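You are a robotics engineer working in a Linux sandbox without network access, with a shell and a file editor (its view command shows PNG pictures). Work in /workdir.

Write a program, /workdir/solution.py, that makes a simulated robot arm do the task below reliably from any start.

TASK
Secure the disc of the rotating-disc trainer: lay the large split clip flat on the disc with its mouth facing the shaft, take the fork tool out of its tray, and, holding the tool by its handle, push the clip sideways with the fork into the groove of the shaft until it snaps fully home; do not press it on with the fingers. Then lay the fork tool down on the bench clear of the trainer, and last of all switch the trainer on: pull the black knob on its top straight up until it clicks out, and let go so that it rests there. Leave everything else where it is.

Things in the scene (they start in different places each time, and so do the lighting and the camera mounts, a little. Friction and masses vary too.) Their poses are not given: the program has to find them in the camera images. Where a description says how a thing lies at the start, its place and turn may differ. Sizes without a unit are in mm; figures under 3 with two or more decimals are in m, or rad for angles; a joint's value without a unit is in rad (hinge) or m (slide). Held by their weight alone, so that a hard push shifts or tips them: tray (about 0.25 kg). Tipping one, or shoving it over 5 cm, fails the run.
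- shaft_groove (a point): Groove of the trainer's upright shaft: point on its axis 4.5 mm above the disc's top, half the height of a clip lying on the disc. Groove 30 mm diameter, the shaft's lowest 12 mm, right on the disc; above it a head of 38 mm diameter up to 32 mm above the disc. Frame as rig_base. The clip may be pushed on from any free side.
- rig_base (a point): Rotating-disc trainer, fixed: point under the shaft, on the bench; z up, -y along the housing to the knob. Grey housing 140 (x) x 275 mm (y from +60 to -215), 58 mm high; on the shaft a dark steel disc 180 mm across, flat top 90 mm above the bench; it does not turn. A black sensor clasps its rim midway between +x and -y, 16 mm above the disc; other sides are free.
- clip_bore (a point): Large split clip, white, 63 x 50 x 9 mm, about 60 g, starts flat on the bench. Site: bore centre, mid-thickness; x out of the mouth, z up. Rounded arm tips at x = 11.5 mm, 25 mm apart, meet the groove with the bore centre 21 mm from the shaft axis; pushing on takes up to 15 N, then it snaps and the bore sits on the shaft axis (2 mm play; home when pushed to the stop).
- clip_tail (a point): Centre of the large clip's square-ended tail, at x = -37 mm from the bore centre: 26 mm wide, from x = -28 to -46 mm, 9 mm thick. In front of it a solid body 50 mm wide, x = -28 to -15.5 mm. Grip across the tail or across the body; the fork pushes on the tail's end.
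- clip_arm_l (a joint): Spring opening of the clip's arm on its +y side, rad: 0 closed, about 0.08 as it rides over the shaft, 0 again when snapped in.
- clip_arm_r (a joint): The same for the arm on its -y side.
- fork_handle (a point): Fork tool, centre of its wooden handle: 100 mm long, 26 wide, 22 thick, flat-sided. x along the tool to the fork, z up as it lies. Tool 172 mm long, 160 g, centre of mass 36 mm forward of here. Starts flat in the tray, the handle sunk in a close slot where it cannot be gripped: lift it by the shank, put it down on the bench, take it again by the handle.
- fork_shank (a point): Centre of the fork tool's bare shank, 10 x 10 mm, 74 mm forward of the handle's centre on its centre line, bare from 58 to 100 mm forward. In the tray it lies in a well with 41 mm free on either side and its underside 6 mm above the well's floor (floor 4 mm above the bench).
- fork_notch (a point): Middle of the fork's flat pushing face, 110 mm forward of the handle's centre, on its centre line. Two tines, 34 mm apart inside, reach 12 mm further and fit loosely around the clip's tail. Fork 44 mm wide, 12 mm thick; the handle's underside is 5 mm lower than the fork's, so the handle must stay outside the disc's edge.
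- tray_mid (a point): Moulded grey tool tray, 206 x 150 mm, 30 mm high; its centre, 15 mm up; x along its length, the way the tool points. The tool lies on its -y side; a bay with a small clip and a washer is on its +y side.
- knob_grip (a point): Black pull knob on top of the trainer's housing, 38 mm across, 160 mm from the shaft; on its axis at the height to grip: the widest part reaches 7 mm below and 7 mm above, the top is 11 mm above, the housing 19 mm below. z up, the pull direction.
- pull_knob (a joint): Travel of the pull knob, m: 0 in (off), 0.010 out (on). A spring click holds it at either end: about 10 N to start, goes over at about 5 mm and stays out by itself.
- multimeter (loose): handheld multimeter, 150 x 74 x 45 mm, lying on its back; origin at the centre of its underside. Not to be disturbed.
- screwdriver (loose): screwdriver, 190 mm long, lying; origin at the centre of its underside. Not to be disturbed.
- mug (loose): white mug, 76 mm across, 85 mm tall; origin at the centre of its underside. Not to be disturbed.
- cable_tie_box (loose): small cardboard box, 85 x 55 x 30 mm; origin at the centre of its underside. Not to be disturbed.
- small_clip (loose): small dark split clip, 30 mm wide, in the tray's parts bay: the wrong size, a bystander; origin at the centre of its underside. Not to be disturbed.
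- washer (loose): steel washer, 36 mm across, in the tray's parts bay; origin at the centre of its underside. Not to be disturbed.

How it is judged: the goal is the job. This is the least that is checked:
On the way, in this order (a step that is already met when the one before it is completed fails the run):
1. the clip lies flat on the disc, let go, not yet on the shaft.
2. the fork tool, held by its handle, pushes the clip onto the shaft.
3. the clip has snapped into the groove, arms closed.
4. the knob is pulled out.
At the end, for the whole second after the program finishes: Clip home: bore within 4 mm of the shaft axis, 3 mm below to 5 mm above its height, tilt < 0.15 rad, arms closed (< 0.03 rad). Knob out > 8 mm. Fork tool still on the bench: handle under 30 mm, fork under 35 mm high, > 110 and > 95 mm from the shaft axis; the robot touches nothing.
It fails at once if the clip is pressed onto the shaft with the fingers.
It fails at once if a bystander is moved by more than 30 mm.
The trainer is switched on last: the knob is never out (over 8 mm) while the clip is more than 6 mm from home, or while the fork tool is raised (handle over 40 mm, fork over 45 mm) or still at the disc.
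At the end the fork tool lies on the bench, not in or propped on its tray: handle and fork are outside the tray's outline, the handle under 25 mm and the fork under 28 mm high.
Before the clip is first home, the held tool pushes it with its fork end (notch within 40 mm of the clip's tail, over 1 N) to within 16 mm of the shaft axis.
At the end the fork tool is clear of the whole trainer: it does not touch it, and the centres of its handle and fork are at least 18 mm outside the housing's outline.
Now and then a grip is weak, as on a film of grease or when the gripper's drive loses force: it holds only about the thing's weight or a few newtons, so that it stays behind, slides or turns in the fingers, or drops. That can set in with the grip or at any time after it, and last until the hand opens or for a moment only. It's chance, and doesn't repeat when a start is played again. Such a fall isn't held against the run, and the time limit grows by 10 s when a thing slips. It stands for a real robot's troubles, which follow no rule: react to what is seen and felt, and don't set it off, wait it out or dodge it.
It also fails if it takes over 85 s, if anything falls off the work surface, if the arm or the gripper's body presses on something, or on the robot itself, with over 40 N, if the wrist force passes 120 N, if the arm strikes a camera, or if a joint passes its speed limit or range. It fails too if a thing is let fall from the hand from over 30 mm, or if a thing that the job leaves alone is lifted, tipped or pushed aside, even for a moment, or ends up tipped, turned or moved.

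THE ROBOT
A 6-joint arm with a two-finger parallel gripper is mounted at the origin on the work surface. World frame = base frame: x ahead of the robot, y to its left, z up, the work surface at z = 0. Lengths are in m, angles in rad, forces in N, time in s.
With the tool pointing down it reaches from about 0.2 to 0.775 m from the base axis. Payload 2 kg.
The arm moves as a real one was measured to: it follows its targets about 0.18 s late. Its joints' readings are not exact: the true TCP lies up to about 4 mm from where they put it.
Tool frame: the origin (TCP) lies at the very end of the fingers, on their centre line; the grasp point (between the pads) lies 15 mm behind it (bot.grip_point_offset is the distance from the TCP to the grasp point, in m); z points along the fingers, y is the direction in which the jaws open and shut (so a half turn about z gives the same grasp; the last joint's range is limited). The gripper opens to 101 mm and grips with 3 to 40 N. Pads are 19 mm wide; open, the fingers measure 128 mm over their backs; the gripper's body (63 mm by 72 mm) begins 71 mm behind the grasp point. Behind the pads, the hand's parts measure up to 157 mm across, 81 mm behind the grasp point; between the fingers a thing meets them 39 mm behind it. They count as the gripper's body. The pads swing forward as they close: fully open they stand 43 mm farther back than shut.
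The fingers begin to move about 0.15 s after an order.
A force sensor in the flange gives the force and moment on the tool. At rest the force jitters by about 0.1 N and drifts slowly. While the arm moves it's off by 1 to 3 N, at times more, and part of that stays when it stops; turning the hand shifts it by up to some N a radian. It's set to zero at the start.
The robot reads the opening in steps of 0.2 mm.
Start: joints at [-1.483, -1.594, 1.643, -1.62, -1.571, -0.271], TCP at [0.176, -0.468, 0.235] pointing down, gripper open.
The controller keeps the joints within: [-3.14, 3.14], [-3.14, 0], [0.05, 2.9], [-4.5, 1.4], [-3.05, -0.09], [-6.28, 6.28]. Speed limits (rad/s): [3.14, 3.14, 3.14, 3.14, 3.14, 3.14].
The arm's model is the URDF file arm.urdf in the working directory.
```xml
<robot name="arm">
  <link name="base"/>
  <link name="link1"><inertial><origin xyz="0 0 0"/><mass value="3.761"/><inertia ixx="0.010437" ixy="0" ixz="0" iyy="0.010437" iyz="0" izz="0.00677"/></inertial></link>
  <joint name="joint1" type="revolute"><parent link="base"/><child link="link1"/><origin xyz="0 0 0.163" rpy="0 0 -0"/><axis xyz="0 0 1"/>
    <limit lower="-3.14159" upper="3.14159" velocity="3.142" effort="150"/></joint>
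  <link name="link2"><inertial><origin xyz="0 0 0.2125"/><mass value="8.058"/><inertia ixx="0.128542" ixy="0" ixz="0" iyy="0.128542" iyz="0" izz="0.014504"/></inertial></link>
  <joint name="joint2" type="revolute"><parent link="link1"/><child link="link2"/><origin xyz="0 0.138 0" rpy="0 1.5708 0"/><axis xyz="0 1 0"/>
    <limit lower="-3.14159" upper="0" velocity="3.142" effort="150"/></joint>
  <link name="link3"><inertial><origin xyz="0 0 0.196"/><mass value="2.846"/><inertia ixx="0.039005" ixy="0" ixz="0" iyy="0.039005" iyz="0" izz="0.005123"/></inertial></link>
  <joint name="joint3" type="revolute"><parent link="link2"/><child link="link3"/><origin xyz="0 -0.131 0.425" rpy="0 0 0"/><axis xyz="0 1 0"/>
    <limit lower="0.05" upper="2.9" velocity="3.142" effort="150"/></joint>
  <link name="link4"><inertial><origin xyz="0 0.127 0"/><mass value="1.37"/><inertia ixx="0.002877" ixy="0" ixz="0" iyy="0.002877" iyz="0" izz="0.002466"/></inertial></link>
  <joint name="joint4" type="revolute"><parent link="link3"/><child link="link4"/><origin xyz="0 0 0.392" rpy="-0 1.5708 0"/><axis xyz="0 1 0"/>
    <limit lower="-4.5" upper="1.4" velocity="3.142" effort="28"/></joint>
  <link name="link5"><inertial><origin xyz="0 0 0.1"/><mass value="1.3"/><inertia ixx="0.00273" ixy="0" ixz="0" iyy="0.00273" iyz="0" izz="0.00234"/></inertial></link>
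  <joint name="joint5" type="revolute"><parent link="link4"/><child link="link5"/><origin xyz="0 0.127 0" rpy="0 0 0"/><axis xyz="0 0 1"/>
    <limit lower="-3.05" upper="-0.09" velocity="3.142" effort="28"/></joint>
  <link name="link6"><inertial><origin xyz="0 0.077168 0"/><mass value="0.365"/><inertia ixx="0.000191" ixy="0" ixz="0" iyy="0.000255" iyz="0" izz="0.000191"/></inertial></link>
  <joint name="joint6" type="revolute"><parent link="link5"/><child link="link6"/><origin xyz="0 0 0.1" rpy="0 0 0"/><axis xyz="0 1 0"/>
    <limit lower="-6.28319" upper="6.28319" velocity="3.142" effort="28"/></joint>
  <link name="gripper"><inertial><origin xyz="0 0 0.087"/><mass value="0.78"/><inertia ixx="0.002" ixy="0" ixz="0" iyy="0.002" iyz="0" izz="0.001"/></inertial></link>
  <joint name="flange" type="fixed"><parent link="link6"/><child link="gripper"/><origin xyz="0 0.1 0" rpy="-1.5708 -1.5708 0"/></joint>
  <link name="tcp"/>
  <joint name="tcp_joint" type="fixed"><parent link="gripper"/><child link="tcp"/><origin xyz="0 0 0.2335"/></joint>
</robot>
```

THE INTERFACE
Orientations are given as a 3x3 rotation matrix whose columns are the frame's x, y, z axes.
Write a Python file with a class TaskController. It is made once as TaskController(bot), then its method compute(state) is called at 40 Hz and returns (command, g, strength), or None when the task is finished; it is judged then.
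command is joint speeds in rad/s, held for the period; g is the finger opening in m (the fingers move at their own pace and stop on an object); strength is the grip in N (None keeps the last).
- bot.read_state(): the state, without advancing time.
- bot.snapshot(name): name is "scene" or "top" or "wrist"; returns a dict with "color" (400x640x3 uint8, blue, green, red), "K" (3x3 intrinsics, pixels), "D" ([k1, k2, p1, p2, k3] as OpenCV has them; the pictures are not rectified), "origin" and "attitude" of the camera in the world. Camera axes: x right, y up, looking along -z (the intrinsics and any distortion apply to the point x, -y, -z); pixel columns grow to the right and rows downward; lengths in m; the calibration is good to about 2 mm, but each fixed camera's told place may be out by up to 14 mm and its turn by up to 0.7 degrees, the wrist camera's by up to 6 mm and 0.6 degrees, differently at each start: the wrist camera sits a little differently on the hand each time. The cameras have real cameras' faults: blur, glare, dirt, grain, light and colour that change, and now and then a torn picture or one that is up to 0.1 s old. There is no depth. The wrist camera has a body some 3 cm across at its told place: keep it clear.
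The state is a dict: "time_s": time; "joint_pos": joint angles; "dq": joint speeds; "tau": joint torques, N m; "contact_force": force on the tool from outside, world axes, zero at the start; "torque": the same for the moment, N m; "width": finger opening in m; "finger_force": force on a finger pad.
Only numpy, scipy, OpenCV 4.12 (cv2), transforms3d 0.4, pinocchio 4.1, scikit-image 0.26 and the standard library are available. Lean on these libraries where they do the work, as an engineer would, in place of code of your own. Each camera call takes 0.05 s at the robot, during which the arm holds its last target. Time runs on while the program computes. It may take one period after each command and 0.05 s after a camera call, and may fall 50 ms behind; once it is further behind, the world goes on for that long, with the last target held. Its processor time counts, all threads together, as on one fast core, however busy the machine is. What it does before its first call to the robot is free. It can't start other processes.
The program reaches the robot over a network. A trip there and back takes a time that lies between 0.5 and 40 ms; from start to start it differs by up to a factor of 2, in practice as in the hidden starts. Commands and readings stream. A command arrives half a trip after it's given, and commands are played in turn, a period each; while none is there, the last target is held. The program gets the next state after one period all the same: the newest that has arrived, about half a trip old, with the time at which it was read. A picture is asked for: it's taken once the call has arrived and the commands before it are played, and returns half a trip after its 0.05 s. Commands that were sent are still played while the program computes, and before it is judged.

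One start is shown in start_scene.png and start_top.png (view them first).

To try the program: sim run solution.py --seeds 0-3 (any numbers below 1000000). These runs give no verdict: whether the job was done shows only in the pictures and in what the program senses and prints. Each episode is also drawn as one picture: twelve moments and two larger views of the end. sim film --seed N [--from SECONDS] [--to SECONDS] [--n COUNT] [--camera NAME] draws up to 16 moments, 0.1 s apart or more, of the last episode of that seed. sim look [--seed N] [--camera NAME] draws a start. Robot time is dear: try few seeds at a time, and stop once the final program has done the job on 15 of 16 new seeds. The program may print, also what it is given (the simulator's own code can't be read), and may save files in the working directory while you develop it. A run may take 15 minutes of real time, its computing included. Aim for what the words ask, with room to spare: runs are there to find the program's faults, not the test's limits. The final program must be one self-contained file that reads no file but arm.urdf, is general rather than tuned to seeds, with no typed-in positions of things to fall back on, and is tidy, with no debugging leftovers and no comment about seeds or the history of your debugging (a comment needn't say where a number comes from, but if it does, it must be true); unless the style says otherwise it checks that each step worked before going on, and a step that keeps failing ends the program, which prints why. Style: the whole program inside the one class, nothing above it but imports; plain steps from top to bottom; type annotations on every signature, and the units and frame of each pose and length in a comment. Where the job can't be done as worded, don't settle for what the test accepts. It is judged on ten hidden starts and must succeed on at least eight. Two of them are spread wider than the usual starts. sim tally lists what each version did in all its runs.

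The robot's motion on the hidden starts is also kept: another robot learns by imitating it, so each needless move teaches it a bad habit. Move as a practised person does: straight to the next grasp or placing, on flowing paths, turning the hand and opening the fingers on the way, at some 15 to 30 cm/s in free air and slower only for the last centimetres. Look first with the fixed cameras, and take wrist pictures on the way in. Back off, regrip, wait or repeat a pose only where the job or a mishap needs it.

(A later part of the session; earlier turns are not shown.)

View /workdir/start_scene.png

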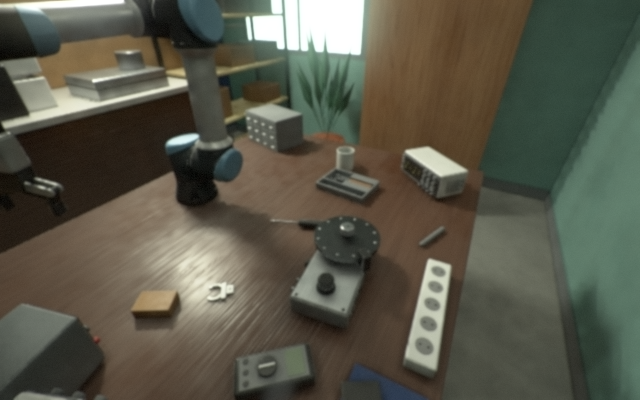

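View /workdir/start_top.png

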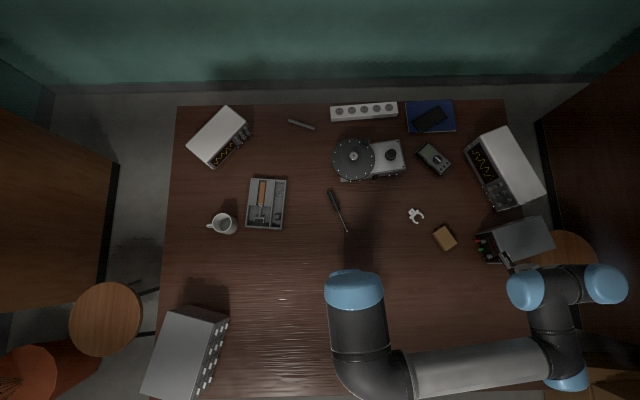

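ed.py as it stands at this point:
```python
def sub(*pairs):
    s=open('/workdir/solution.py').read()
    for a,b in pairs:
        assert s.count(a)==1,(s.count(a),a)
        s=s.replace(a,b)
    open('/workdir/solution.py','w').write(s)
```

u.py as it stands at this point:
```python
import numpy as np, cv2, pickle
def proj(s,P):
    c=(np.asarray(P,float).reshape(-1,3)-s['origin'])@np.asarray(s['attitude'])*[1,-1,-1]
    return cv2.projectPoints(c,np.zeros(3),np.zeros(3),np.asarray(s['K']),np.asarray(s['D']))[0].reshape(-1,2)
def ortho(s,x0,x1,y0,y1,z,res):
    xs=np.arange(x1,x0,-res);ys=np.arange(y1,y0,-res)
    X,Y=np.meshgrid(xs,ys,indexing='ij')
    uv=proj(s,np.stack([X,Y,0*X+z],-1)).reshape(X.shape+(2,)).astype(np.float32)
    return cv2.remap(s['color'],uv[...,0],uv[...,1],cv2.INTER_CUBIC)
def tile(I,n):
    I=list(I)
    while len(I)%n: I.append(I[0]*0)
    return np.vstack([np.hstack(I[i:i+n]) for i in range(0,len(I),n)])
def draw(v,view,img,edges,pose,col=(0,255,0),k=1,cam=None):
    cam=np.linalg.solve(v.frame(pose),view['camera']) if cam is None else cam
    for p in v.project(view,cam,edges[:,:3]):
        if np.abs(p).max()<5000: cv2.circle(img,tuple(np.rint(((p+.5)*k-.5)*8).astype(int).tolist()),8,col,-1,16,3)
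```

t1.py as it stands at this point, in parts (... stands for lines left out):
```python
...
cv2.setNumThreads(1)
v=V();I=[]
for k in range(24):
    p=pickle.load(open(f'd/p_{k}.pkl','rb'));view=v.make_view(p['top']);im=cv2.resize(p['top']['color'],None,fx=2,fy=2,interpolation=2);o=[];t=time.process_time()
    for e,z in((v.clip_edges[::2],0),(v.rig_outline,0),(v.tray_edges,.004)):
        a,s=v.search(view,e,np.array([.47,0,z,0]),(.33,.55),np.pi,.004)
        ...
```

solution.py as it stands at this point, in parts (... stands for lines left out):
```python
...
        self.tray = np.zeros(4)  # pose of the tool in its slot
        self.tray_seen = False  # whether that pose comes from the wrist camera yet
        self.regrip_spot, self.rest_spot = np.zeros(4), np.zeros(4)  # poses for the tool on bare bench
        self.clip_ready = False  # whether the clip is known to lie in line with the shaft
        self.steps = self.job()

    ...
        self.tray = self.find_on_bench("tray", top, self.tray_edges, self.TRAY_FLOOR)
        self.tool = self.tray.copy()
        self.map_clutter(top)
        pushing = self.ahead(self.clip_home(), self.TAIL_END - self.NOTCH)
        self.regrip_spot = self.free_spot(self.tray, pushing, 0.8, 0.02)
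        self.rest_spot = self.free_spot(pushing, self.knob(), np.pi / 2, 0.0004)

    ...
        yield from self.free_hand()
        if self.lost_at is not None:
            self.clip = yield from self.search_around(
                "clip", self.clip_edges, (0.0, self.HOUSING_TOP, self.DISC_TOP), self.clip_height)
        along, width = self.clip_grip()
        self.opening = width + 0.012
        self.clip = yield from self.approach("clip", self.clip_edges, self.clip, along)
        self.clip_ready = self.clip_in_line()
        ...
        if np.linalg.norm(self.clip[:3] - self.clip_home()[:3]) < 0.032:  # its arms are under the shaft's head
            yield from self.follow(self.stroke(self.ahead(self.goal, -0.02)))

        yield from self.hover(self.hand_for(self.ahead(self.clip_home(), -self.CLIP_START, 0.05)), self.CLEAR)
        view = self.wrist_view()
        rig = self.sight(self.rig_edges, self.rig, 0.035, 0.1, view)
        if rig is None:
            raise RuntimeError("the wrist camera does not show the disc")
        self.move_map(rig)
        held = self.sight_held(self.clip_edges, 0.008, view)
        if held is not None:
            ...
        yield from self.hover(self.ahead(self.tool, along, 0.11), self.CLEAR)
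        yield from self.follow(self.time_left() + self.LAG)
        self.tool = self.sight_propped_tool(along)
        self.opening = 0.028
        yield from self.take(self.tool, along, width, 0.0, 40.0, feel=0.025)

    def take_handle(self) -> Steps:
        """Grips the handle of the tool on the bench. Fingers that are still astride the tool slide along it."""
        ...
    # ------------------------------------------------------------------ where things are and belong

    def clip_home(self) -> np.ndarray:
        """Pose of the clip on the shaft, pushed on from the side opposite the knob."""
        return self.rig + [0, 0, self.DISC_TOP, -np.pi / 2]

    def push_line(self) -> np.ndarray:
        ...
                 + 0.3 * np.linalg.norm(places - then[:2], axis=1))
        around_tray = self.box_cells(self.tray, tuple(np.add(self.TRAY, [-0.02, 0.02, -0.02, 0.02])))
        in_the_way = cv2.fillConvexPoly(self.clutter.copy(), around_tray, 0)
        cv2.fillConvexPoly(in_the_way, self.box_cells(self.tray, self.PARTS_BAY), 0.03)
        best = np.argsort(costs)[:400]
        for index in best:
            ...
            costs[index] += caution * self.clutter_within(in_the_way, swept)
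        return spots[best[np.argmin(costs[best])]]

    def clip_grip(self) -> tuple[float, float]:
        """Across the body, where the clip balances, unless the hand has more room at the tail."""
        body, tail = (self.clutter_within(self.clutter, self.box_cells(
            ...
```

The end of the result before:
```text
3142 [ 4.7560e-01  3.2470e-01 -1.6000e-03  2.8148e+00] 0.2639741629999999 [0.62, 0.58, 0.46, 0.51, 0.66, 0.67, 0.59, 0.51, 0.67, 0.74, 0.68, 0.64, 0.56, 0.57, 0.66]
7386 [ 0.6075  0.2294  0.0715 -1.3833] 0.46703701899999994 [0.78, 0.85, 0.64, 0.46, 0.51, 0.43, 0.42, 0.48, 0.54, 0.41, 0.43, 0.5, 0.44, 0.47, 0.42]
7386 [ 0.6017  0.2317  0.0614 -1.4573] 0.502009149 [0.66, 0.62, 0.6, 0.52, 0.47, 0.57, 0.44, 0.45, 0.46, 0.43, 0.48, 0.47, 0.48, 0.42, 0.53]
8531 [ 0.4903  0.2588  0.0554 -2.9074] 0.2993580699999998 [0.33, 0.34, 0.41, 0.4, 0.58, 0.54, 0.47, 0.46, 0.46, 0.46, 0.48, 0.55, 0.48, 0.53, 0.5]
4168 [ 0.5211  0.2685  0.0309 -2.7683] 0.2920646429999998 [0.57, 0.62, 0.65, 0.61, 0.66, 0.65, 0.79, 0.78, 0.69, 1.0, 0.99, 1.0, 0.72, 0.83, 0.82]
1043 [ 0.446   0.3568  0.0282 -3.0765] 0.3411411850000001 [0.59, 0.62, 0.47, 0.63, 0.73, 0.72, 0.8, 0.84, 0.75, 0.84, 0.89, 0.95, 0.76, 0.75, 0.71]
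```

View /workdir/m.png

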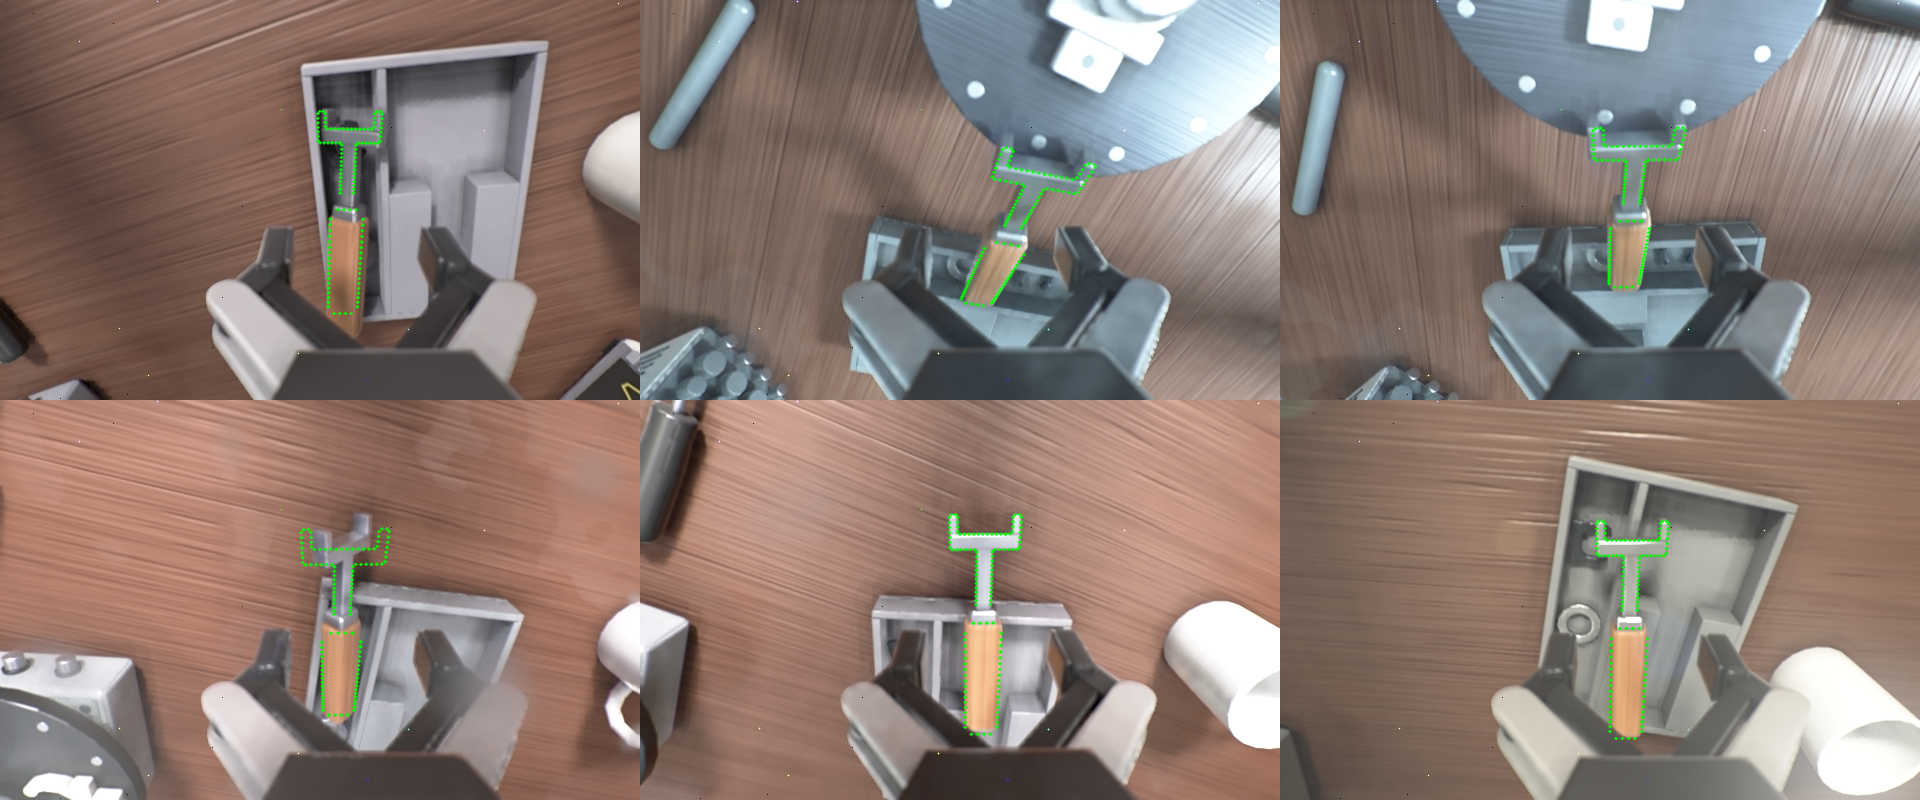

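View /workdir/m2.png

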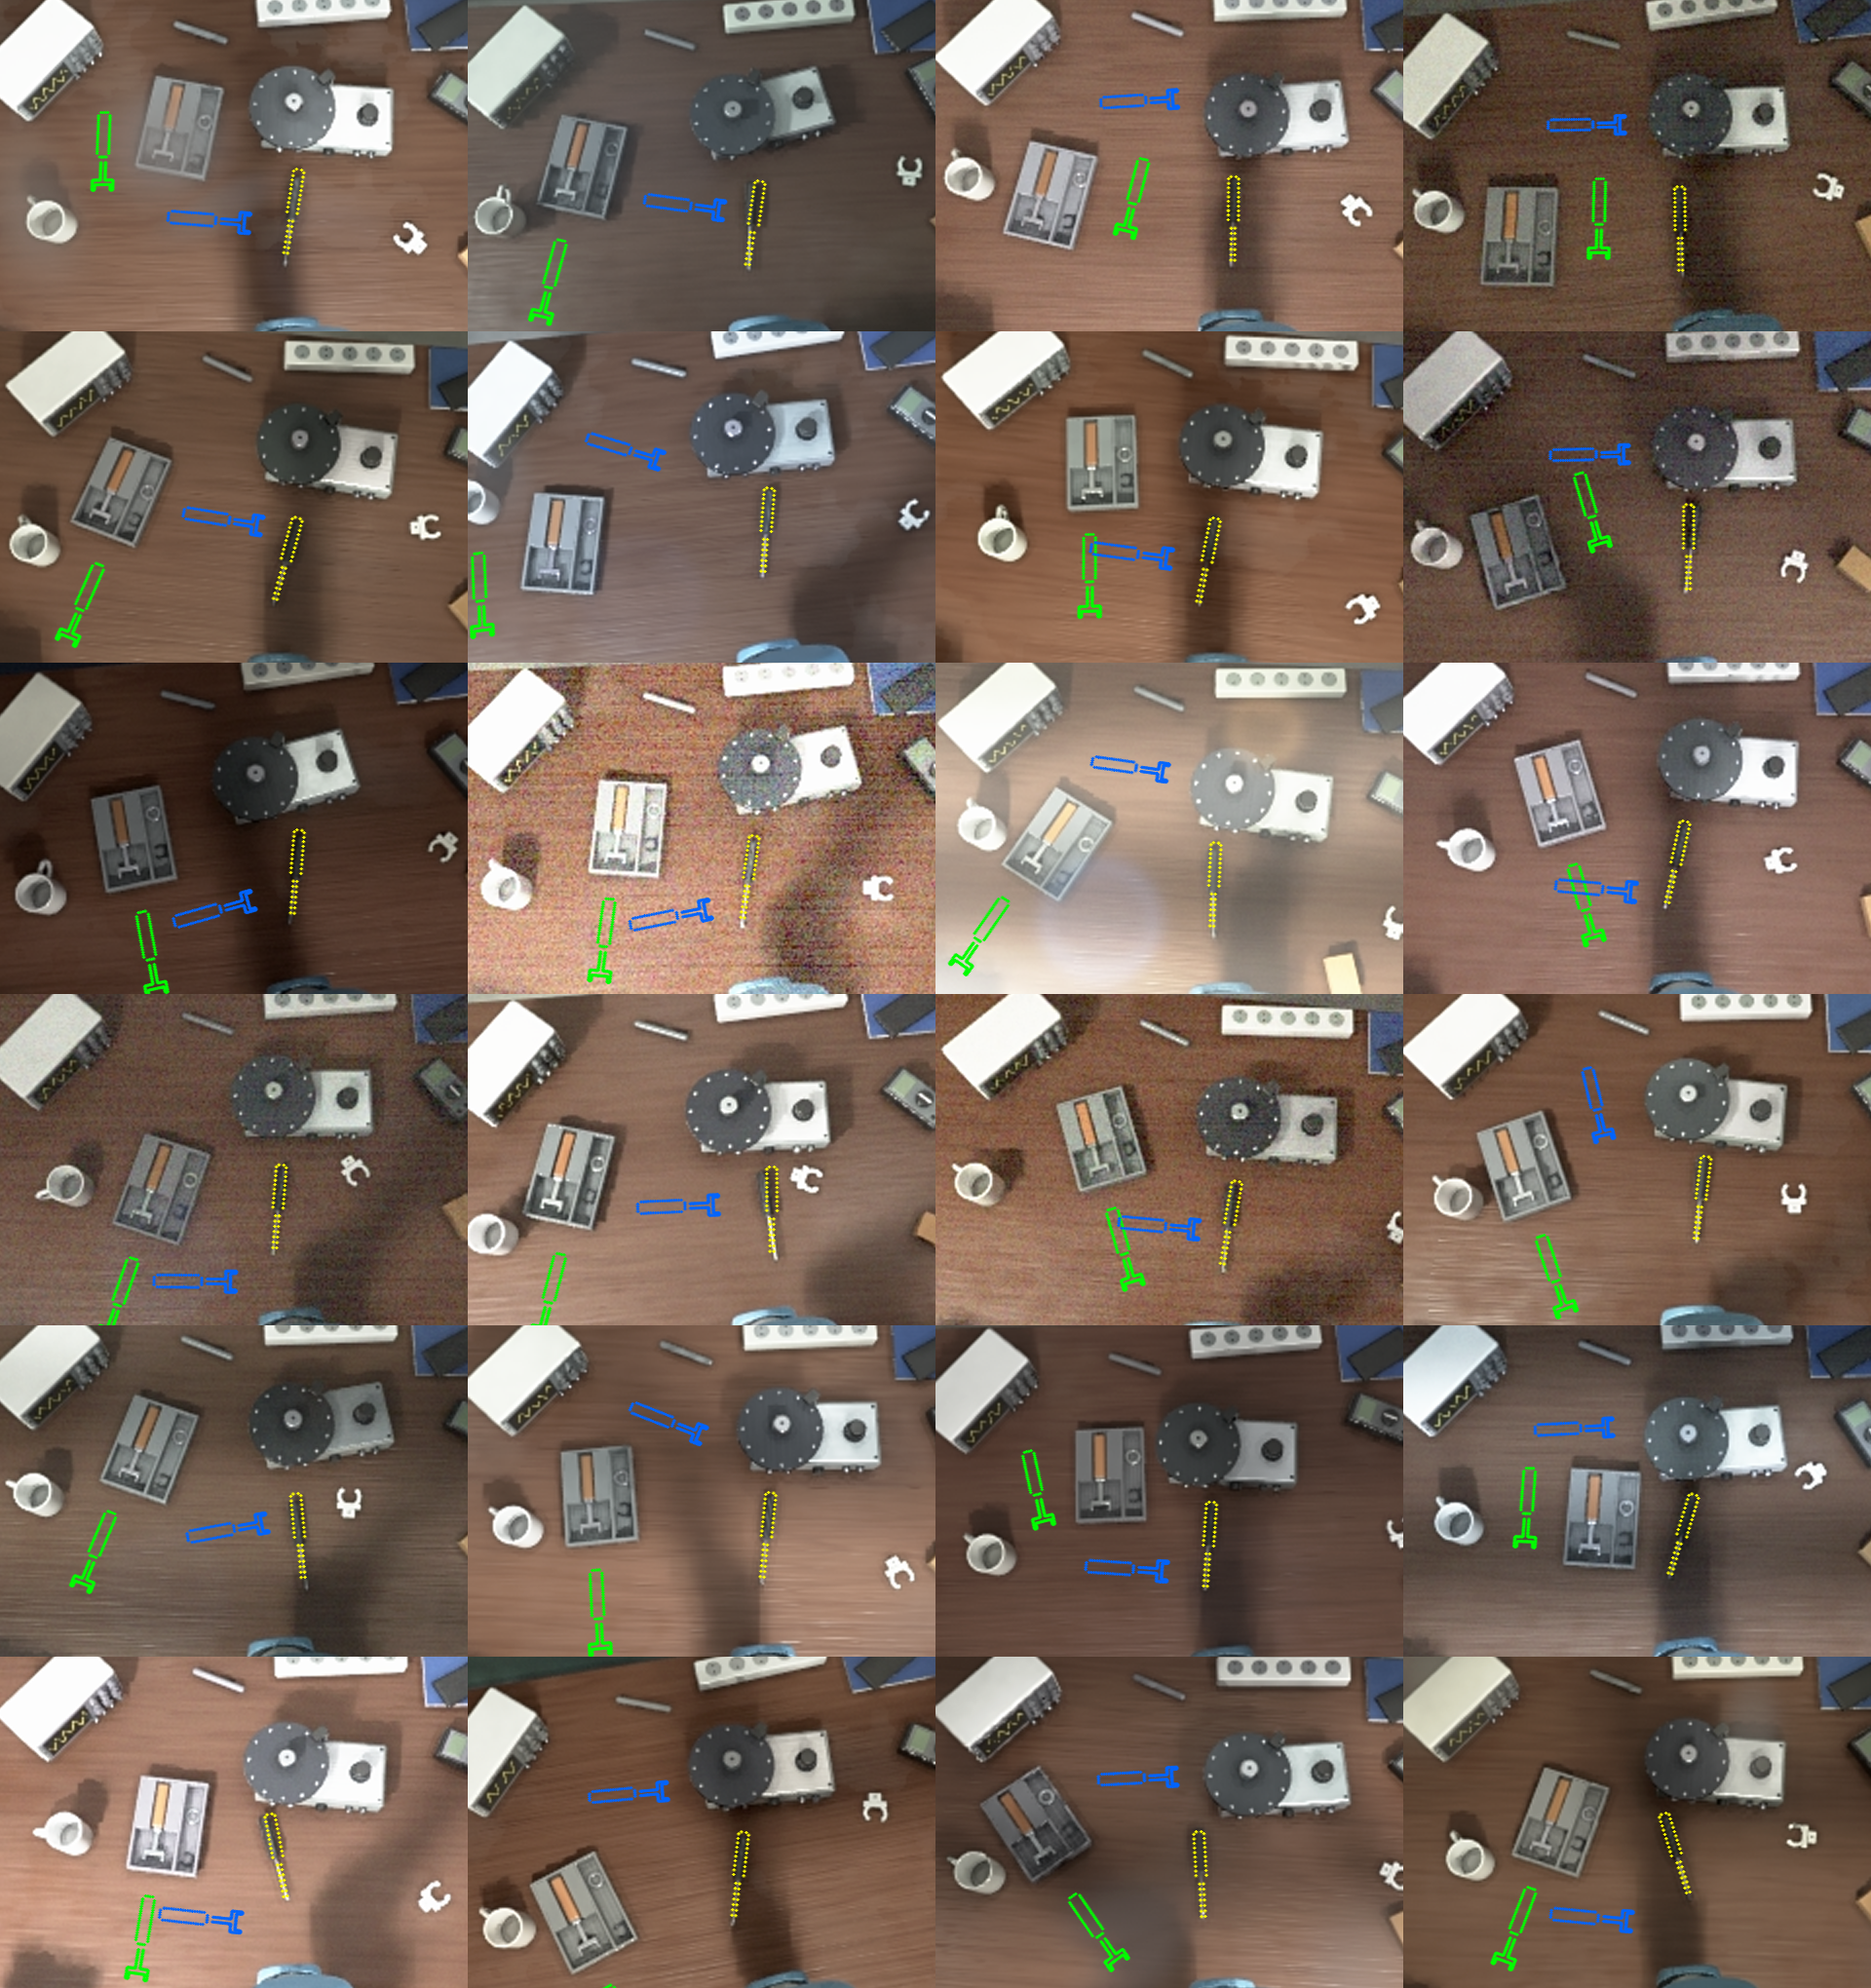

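```bash
cd /workdir; python - <<'E'
from ed import sub
sub(('self.PARTS_BAY), 0.03)','self.PARTS_BAY), 0.01)'),
('0.0, 40.0, feel=0.025)','0.0, 40.0, feel=feel)'),
('''        self.opening = 0.028
''','''        self.opening = 0.028
        feel = max(0.02, self.TRAY_TOP + 0.007 - self.tool[2])  # m
'''),
('''        """Pose of the clip on the shaft, pushed on from the side opposite the knob."""
        return self.rig + [0, 0, self.DISC_TOP, -np.pi / 2]''','''        """Pose of the clip on the shaft."""
        return self.rig + [0, 0, self.DISC_TOP, self.heading]'''),
('''        self.clip_ready = False  # whether''','''        self.heading = -np.pi / 2  # rad in the trainer's frame: the way the clip is pushed
        self.clip_hold = self.BODY_GRIP
        self.clip_ready = False  # whether'''),
('''        pushing = self.ahead(self.clip_home(), self.TAIL_END - self.NOTCH)
''','''        self.clip_hold = self.choose_clip_grip()
        # Push from the side opposite the knob or, if that is a long reach, from nearer the robot.
        for self.heading in np.radians([-90, -60, -30, 0]):
            pushing = self.ahead(self.clip_home(), self.TAIL_END - self.NOTCH)
            if np.linalg.norm(self.ahead(pushing, -0.03)[:2]) < 0.72:
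                break
'''),
('''self.clip_height)
        along, width = self.clip_grip()''','''self.clip_height)
            self.clip_hold = self.choose_clip_grip()
        along, width = self.clip_hold'''),
('def clip_grip(','def choose_clip_grip('),
('''        yield from self.hover(self.hand_for(self.ahead(self.clip_home(), -self.CLIP_START, 0.05)), self.CLEAR)
        view = self.wrist_view()
        rig = self.sight(self.rig_edges, self.rig, 0.035, 0.1, view)
        if rig is None:
            raise RuntimeError("the wrist camera does not show the disc")
''','''        for above in (0.05, 0.11):  # m over the disc
            yield from self.hover(self.hand_for(self.ahead(self.clip_home(), -self.CLIP_START, above)), self.CLEAR)
            view = self.wrist_view()
            rig = self.sight(self.rig_edges, self.rig, 0.035, 0.1, view)
            if rig is not None:
                break
        else:
            raise RuntimeError("the wrist camera does not show the disc")
'''),
)
E
cat >> fault.py <<'E'
    def close(s,o,f):
        if s.F[s.name][0]==5 and f==30 and not s.done: s.t0=0; s.on=True; s.w=.062; s.F[s.name]=(5,0,'weak'); print('INJECT knob')
        yield from super().close(o,f)
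        if s.on: s.w=s.state['width']
E
. inj.sh; inj 2,3,5,7,8,10,11,12 "{'1043':(2,.95,'weak'),'3142':(2,1.05,'drop'),'6708':(5,0,'weak'),'7386':(3,4.9,'drop'),'8531':(2,1.1,'weak'),'4168':(2,1.0,'drop'),'9354':(3,5.0,'drop'),'2128':(3,1.5,'weak')}" | grep -v "_edges\|creep"
mkdir -p lk; for s in $(seq 100 147); do f=$(sim look --seed $s --camera top | cut -d' ' -f2); mv $f lk/$s.png; done
cat > t8.py <<'E'
from u import *; from solution import TaskController as T; import glob
I=[];p=pickle.load(open('d/p_0.pkl','rb'));P=[pickle.load(open(f'd/p_{k}.pkl','rb'))['top'] for k in range(24)]
from scipy.spatial.transform import Rotation as Ro
nom=dict(p['top'],origin=np.mean([a['origin'] for a in P],0),attitude=Ro.from_matrix([a['attitude'] for a in P]).mean().as_matrix())
class B:
    def snapshot(s,n): return shot
for f in sorted(glob.glob('lk/*.png')):
    v=T(B());shot=dict(nom,color=cv2.imread(f));im=shot['color'].copy();view=v.make_view(shot)
    try: v.survey()
    except RuntimeError as e: print(f,e)
    for e,q,c in((v.clip_edges,v.clip,(0,0,255)),(v.rig_outline,v.rig,(0,0,255)),(v.tray_edges,v.tray,(0,0,255)),(v.tool_edges,v.regrip_spot,(0,255,0)),(v.tool_edges,v.rest_spot,(255,100,0))): draw(v,view,im,e[::2],q,c)
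    im=im[100:300,180:500].copy();cv2.putText(im,f"{f[3:6]} {v.heading:.1f} {v.clip_hold[1]}",(3,15),0,.5,(0,255,255));I.append(im)
cv2.imwrite('m.png',tile(I,6))
E
python t8.py
```

View /workdir/m.png

```text
seed 2: ran (50.5 s, 1.7 s of it while the program computed)
  peaks : {'wrist_N': 16.95, 'joint_speed': 0.73}
    LOG 1043
    INJECT (2, 0.95, 'weak') 12.8 [  378.7   365.1    50.8 -3272.3]
    At 13.0 s, trying to take the tool out of its tray: it fell out of the fingers.
     15.6 #9 []  q=0.36 [  437.7   327.7    57.6 -3108. ] 
     15.6 #9 []  q=0.60 [  427.7   326.9    74.1 -3115.3] 
     15.6 #9 []  q=0.54 [  424.4   326.7    85.  -3126.1] 
     15.6 #9 []  q=0.55 [  446.2   327.1    29.4 -3116.5] 
     15.6 #9 []  q=0.60 [  435.6   327.5    62.5 -3110.7] 
     15.6 #9 []  q=0.62 [  428.3   327.3    63.6 -3115.4] 
     15.6 #9 []  q=0.64 [  458.2   327.7     4.1 -3145. ] 
     15.6 #9 []  q=0.52 [  445.7   328.6    41.7 -3095.1] 
     15.6 #9 []  q=0.45 [  437.4   328.3    43.9 -3096.3] 
     15.6 #9 []  q=0.69 [  465.6   327.9   -10.8 -3147.9] 
     15.6 #9 []  q=0.59 [  440.6   327.5    38.  -3119.1] 
     15.6 #9 []  q=0.59 [  440.8   327.5    37.9 -3119.4] 
     15.6 #9 []  q=0.56 [  447.8   327.1    26.5 -3125.2] 
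     15.6 #9 []  q=0.60 [  448.3   321.7    20.8 -3204.8] 
     15.6 #9 []  q=0.60 [  435.5   326.5    34.5 -3140. ] 
    At 19.3 s, trying to take the tool out of its tray: the fingers got no hold.
     20.7 #10 []  q=0.49 [  434.5   327.1    53.8 -3100.2] 
     20.7 #10 []  q=0.45 [  429.8   328.5    66.5 -3072.2] 
     20.7 #10 []  q=0.46 [  420.    326.2    86.4 -3143.3] 
     20.7 #10 []  q=0.47 [  436.6   330.1    44.3 -3061.1] 
     20.7 #10 []  q=0.61 [  430.5   327.1    61.8 -3103. ] 
     20.7 #10 []  q=0.64 [  423.1   326.6    63.5 -3109.2] 
     20.7 #10 []  q=0.50 [  449.4   331.6    23.3 -3093.8] 
     20.7 #10 []  q=0.57 [  435.3   327.9    44.  -3090. ] 
     20.7 #10 []  q=0.54 [  436.9   328.1    43.  -3089.6] 
     20.7 #10 []  q=0.70 [  466.2   328.3    -9.7 -3147.4] 
     20.7 #10 []  q=0.55 [  438.5   326.8    40.2 -3115.9] 
     20.7 #10 []  q=0.57 [  439.3   326.9    40.  -3116.2] 
     20.7 #10 []  q=0.61 [  445.    326.3    28.6 -3152.5] 
     20.7 #10 []  q=0.47 [  447.6   325.8    23.6 -3162.3] 
     20.7 #10 []  q=0.63 [  441.9   325.1    36.5 -3173.5] 
    At 24.3 s, trying to take the tool out of its tray: the fingers got no hold.
     25.6 #11 []  q=0.47 [  434.8   327.1    53.4 -3095.6] 
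     25.6 #11 []  q=0.59 [  425.9   326.6    72.6 -3091.1] 
     25.6 #11 []  q=0.55 [  417.6   326.     82.  -3102.2] 
     25.6 #11 []  q=0.48 [  435.4   329.6    45.7 -3060.1] 
     25.6 #11 []  q=0.66 [  430.    327.     62.  -3099.7] 
     25.6 #11 []  q=0.65 [  426.9   326.7    64.7 -3098.2] 
     25.6 #11 []  q=0.51 [  442.5   329.     36.5 -3089.8] 
     25.6 #11 []  q=0.54 [  442.2   328.4    40.9 -3089.3] 
     25.6 #11 []  q=0.59 [  435.8   328.     43.6 -3089.5] 
     25.6 #11 []  q=0.51 [  460.3   332.3     2.1 -3087.9] 
     25.6 #11 []  q=0.54 [  442.6   328.2    31.5 -3119. ] 
     25.6 #11 []  q=0.55 [  438.    326.8    39.4 -3115.7] 
     25.6 #11 []  q=0.59 [  443.8   326.     29.9 -3152.1] 
     25.6 #11 []  q=0.60 [  446.2   326.3    28.3 -3152.8] 
     25.6 #11 []  q=0.56 [  427.    325.7    32.  -3147.7] 
    At 29.3 s, trying to take the tool out of its tray: the fingers got no hold.
     30.6 #12 []  q=0.51 [  437.    327.1    52.6 -3095. ] 
     30.6 #12 []  q=0.46 [  429.5   328.3    68.7 -3054.7] 
     30.6 #12 []  q=0.42 [  419.2   325.9    84.1 -3142.5] 
     30.6 #12 []  q=0.54 [  444.1   327.6    29.2 -3104.9] 
     30.6 #12 []  q=0.65 [  430.5   326.6    62.3 -3100.8] 
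     30.6 #12 []  q=0.65 [  422.8   326.1    65.9 -3103.3] 
     30.6 #12 []  q=0.71 [  454.5   327.8    11.9 -3137.9] 
     30.6 #12 []  q=0.55 [  438.7   328.2    41.9 -3089.7] 
     30.6 #12 []  q=0.50 [  435.3   327.8    43.8 -3090.6] 
     30.6 #12 []  q=0.50 [  460.9   332.4     2.1 -3089.5] 
     30.6 #12 []  q=0.55 [  440.1   327.5    33.9 -3107.2] 
     30.6 #12 []  q=0.58 [  438.3   326.5    40.3 -3116.9] 
     30.6 #12 []  q=0.57 [  446.9   326.7    25.8 -3124.3] 
     30.6 #12 []  q=0.52 [  443.8   325.7    31.8 -3140.9] 
     30.6 #12 []  q=0.56 [  442.6   325.3    34.4 -3149. ] 
    Done at 49.1 s.
seed 3: ran (28.42 s, 0.36 s of it while the program computed)
  peaks : {'wrist_N': 15.08, 'joint_speed': 0.69}
    LOG 3142
    INJECT (2, 1.05, 'drop') 11.9 [  410.8   372.6    51.  -3366.3]
    At 12.4 s, trying to take the tool out of its tray: it fell out of the fingers.
    Done at 27.1 s.
seed 5: ran (29.1 s, 0.43 s of it while the program computed)
  peaks : {'wrist_N': 23.75, 'joint_speed': 0.67}
    LOG 6708
    At 3.9 s, trying to lay the clip on the disc: it stayed behind.
    INJECT knob
    Done at 27.8 s.
seed 7: ran (35.11 s, 0.62 s of it while the program computed)
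  peaks : {'wrist_N': 15.3, 'joint_speed': 0.71}
    LOG 7386
    INJECT (3, 4.9, 'drop') 19.9 [  630.7   188.3   119.3 -1603.7]
    At 20.6 s, trying to lay the tool down: it fell out of the fingers.
     23.3 #12 []  q=0.74 [  562.7   222.9    49.5 -1517.8] 
     23.3 #12 []  q=0.50 [  569.2   222.5    66.7 -1552.6] 
     23.3 #12 []  q=0.42 [  573.3   214.4    81.5 -1562.4] 
     23.3 #12 []  q=0.66 [  564.8   232.     36.8 -1586.4] 
     23.3 #12 []  q=0.61 [  567.9   228.8    48.4 -1582.5] 
     23.3 #12 []  q=0.57 [  568.    225.6    49.1 -1585.2] 
     23.3 #12 []  q=0.57 [  563.7   242.4    17.1 -1632.6] 
     23.3 #12 []  q=0.54 [  568.4   236.9    33.6 -1637.6] 
     23.3 #12 []  q=0.59 [  571.3   231.1    43.  -1648.1] 
     23.3 #12 []  q=0.54 [  565.4   247.6     8.4 -1671.4] 
     23.3 #12 []  q=0.58 [  567.7   243.     16.3 -1685.6] 
     23.3 #12 []  q=0.59 [  574.2   235.4    36.6 -1707.8] 
     23.3 #12 []  q=0.52 [  571.    247.     12.8 -1729.2] 
     23.3 #12 []  q=0.49 [  571.1   240.     30.7 -1679.2] 
     23.3 #12 []  q=0.48 [  572.2   240.     30.4 -1690.4] 
    Done at 33.7 s.
seed 8: ran (35.08 s, 0.86 s of it while the program computed)
  peaks : {'wrist_N': 20.05, 'joint_speed': 0.74}
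    LOG 8531
    INJECT (2, 1.1, 'weak') 12.6 [  442.7   330.2    51.  -3047.1]
    At 12.8 s, trying to take the tool out of its tray: it fell out of the fingers.
     15.3 #9 []  q=0.57 [  472.5   332.9    43.1 -3002. ] 
     15.3 #9 []  q=0.56 [  471.3   332.1    62.4 -2981. ] 
     15.3 #9 []  q=0.59 [  470.9   332.3    63.5 -2989.2] 
     15.3 #9 []  q=0.78 [  483.2   334.6    32.4 -2994.9] 
     15.3 #9 []  q=0.76 [  482.5   334.4    35.4 -2991.6] 
     15.3 #9 []  q=0.53 [  476.8   332.6    57.6 -3001.1] 
     15.3 #9 []  q=0.94 [  488.1   334.7    27.2 -3007.1] 
     15.3 #9 []  q=0.94 [  488.    334.8    27.3 -3006.7] 
     15.3 #9 []  q=0.94 [  488.    334.7    27.5 -3007.1] 
     15.3 #9 []  q=0.70 [  494.3   335.2    14.3 -3027.7] 
     15.3 #9 []  q=0.71 [  493.3   335.     17.7 -3022.8] 
     15.3 #9 []  q=0.72 [  490.7   334.5    27.8 -3014.7] 
     15.3 #9 []  q=0.63 [  497.2   336.2    10.4 -3007.1] 
     15.3 #9 []  q=0.66 [  491.8   335.1    31.8 -3008.4] 
     15.3 #9 []  q=0.69 [  490.4   334.7    37.3 -3009.6] 
    Done at 33.7 s.
seed 10: ran (35.29 s, 0.91 s of it while the program computed)
  peaks : {'wrist_N': 15.36, 'joint_speed': 0.72}
    LOG 4168
    INJECT (2, 1.0, 'drop') 11.4 [  515.    281.1    50.9 -2830.8]
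    At 11.9 s, trying to take the tool out of its tray: it fell out of the fingers.
     14.7 #9 []  q=0.68 [  520.6   280.9    53.4 -2750.4] 
     14.7 #9 []  q=0.58 [  517.9   279.2    66.2 -2745.2] 
     14.7 #9 []  q=0.68 [  517.3   279.7    55.7 -2744.5] 
     14.7 #9 []  q=0.78 [  529.    284.6    32.8 -2762.1] 
     14.7 #9 []  q=0.75 [  526.5   282.8    45.7 -2759.3] 
     14.7 #9 []  q=0.77 [  527.4   283.5    41.1 -2763.8] 
     14.7 #9 []  q=0.95 [  533.6   285.8    27.4 -2773.5] 
     14.7 #9 []  q=0.93 [  533.6   285.8    27.5 -2773.8] 
     14.7 #9 []  q=0.94 [  533.6   285.9    27.3 -2773.3] 
     14.7 #9 []  q=0.63 [  537.9   286.8    20.4 -2788.3] 
     14.7 #9 []  q=0.70 [  538.4   287.8    17.1 -2775.6] 
     14.7 #9 []  q=0.73 [  536.1   286.     28.8 -2782.3] 
     14.7 #9 []  q=0.59 [  542.1   289.2     9.6 -2773.9] 
     14.7 #9 []  q=0.67 [  538.3   287.4    27.1 -2775.4] 
     14.7 #9 []  q=0.62 [  537.    283.     38.1 -2811. ] 
    Done at 33.9 s.
seed 11: ran (26.64 s, 0.63 s of it while the program computed)
  peaks : {'wrist_N': 22.16, 'joint_speed': 0.68}
    LOG 9354
    INJECT (3, 5.0, 'drop') 18.8 [  634.6   178.1   128.3 -1662.3]
    At 19.4 s, trying to lay the tool down: it fell out of the fingers.
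    Done at 25.3 s.
seed 12: ran (31.18 s, 0.62 s of it while the program computed)
  peaks : {'wrist_N': 25.32, 'joint_speed': 0.7}
    LOG 2128
    INJECT (3, 1.5, 'weak') 15.7 [  575.6   225.6   130.2 -2053.9]
    At 16.2 s, trying to push the clip home: the handle is not held fast.
    Done at 29.8 s.
8 run
```

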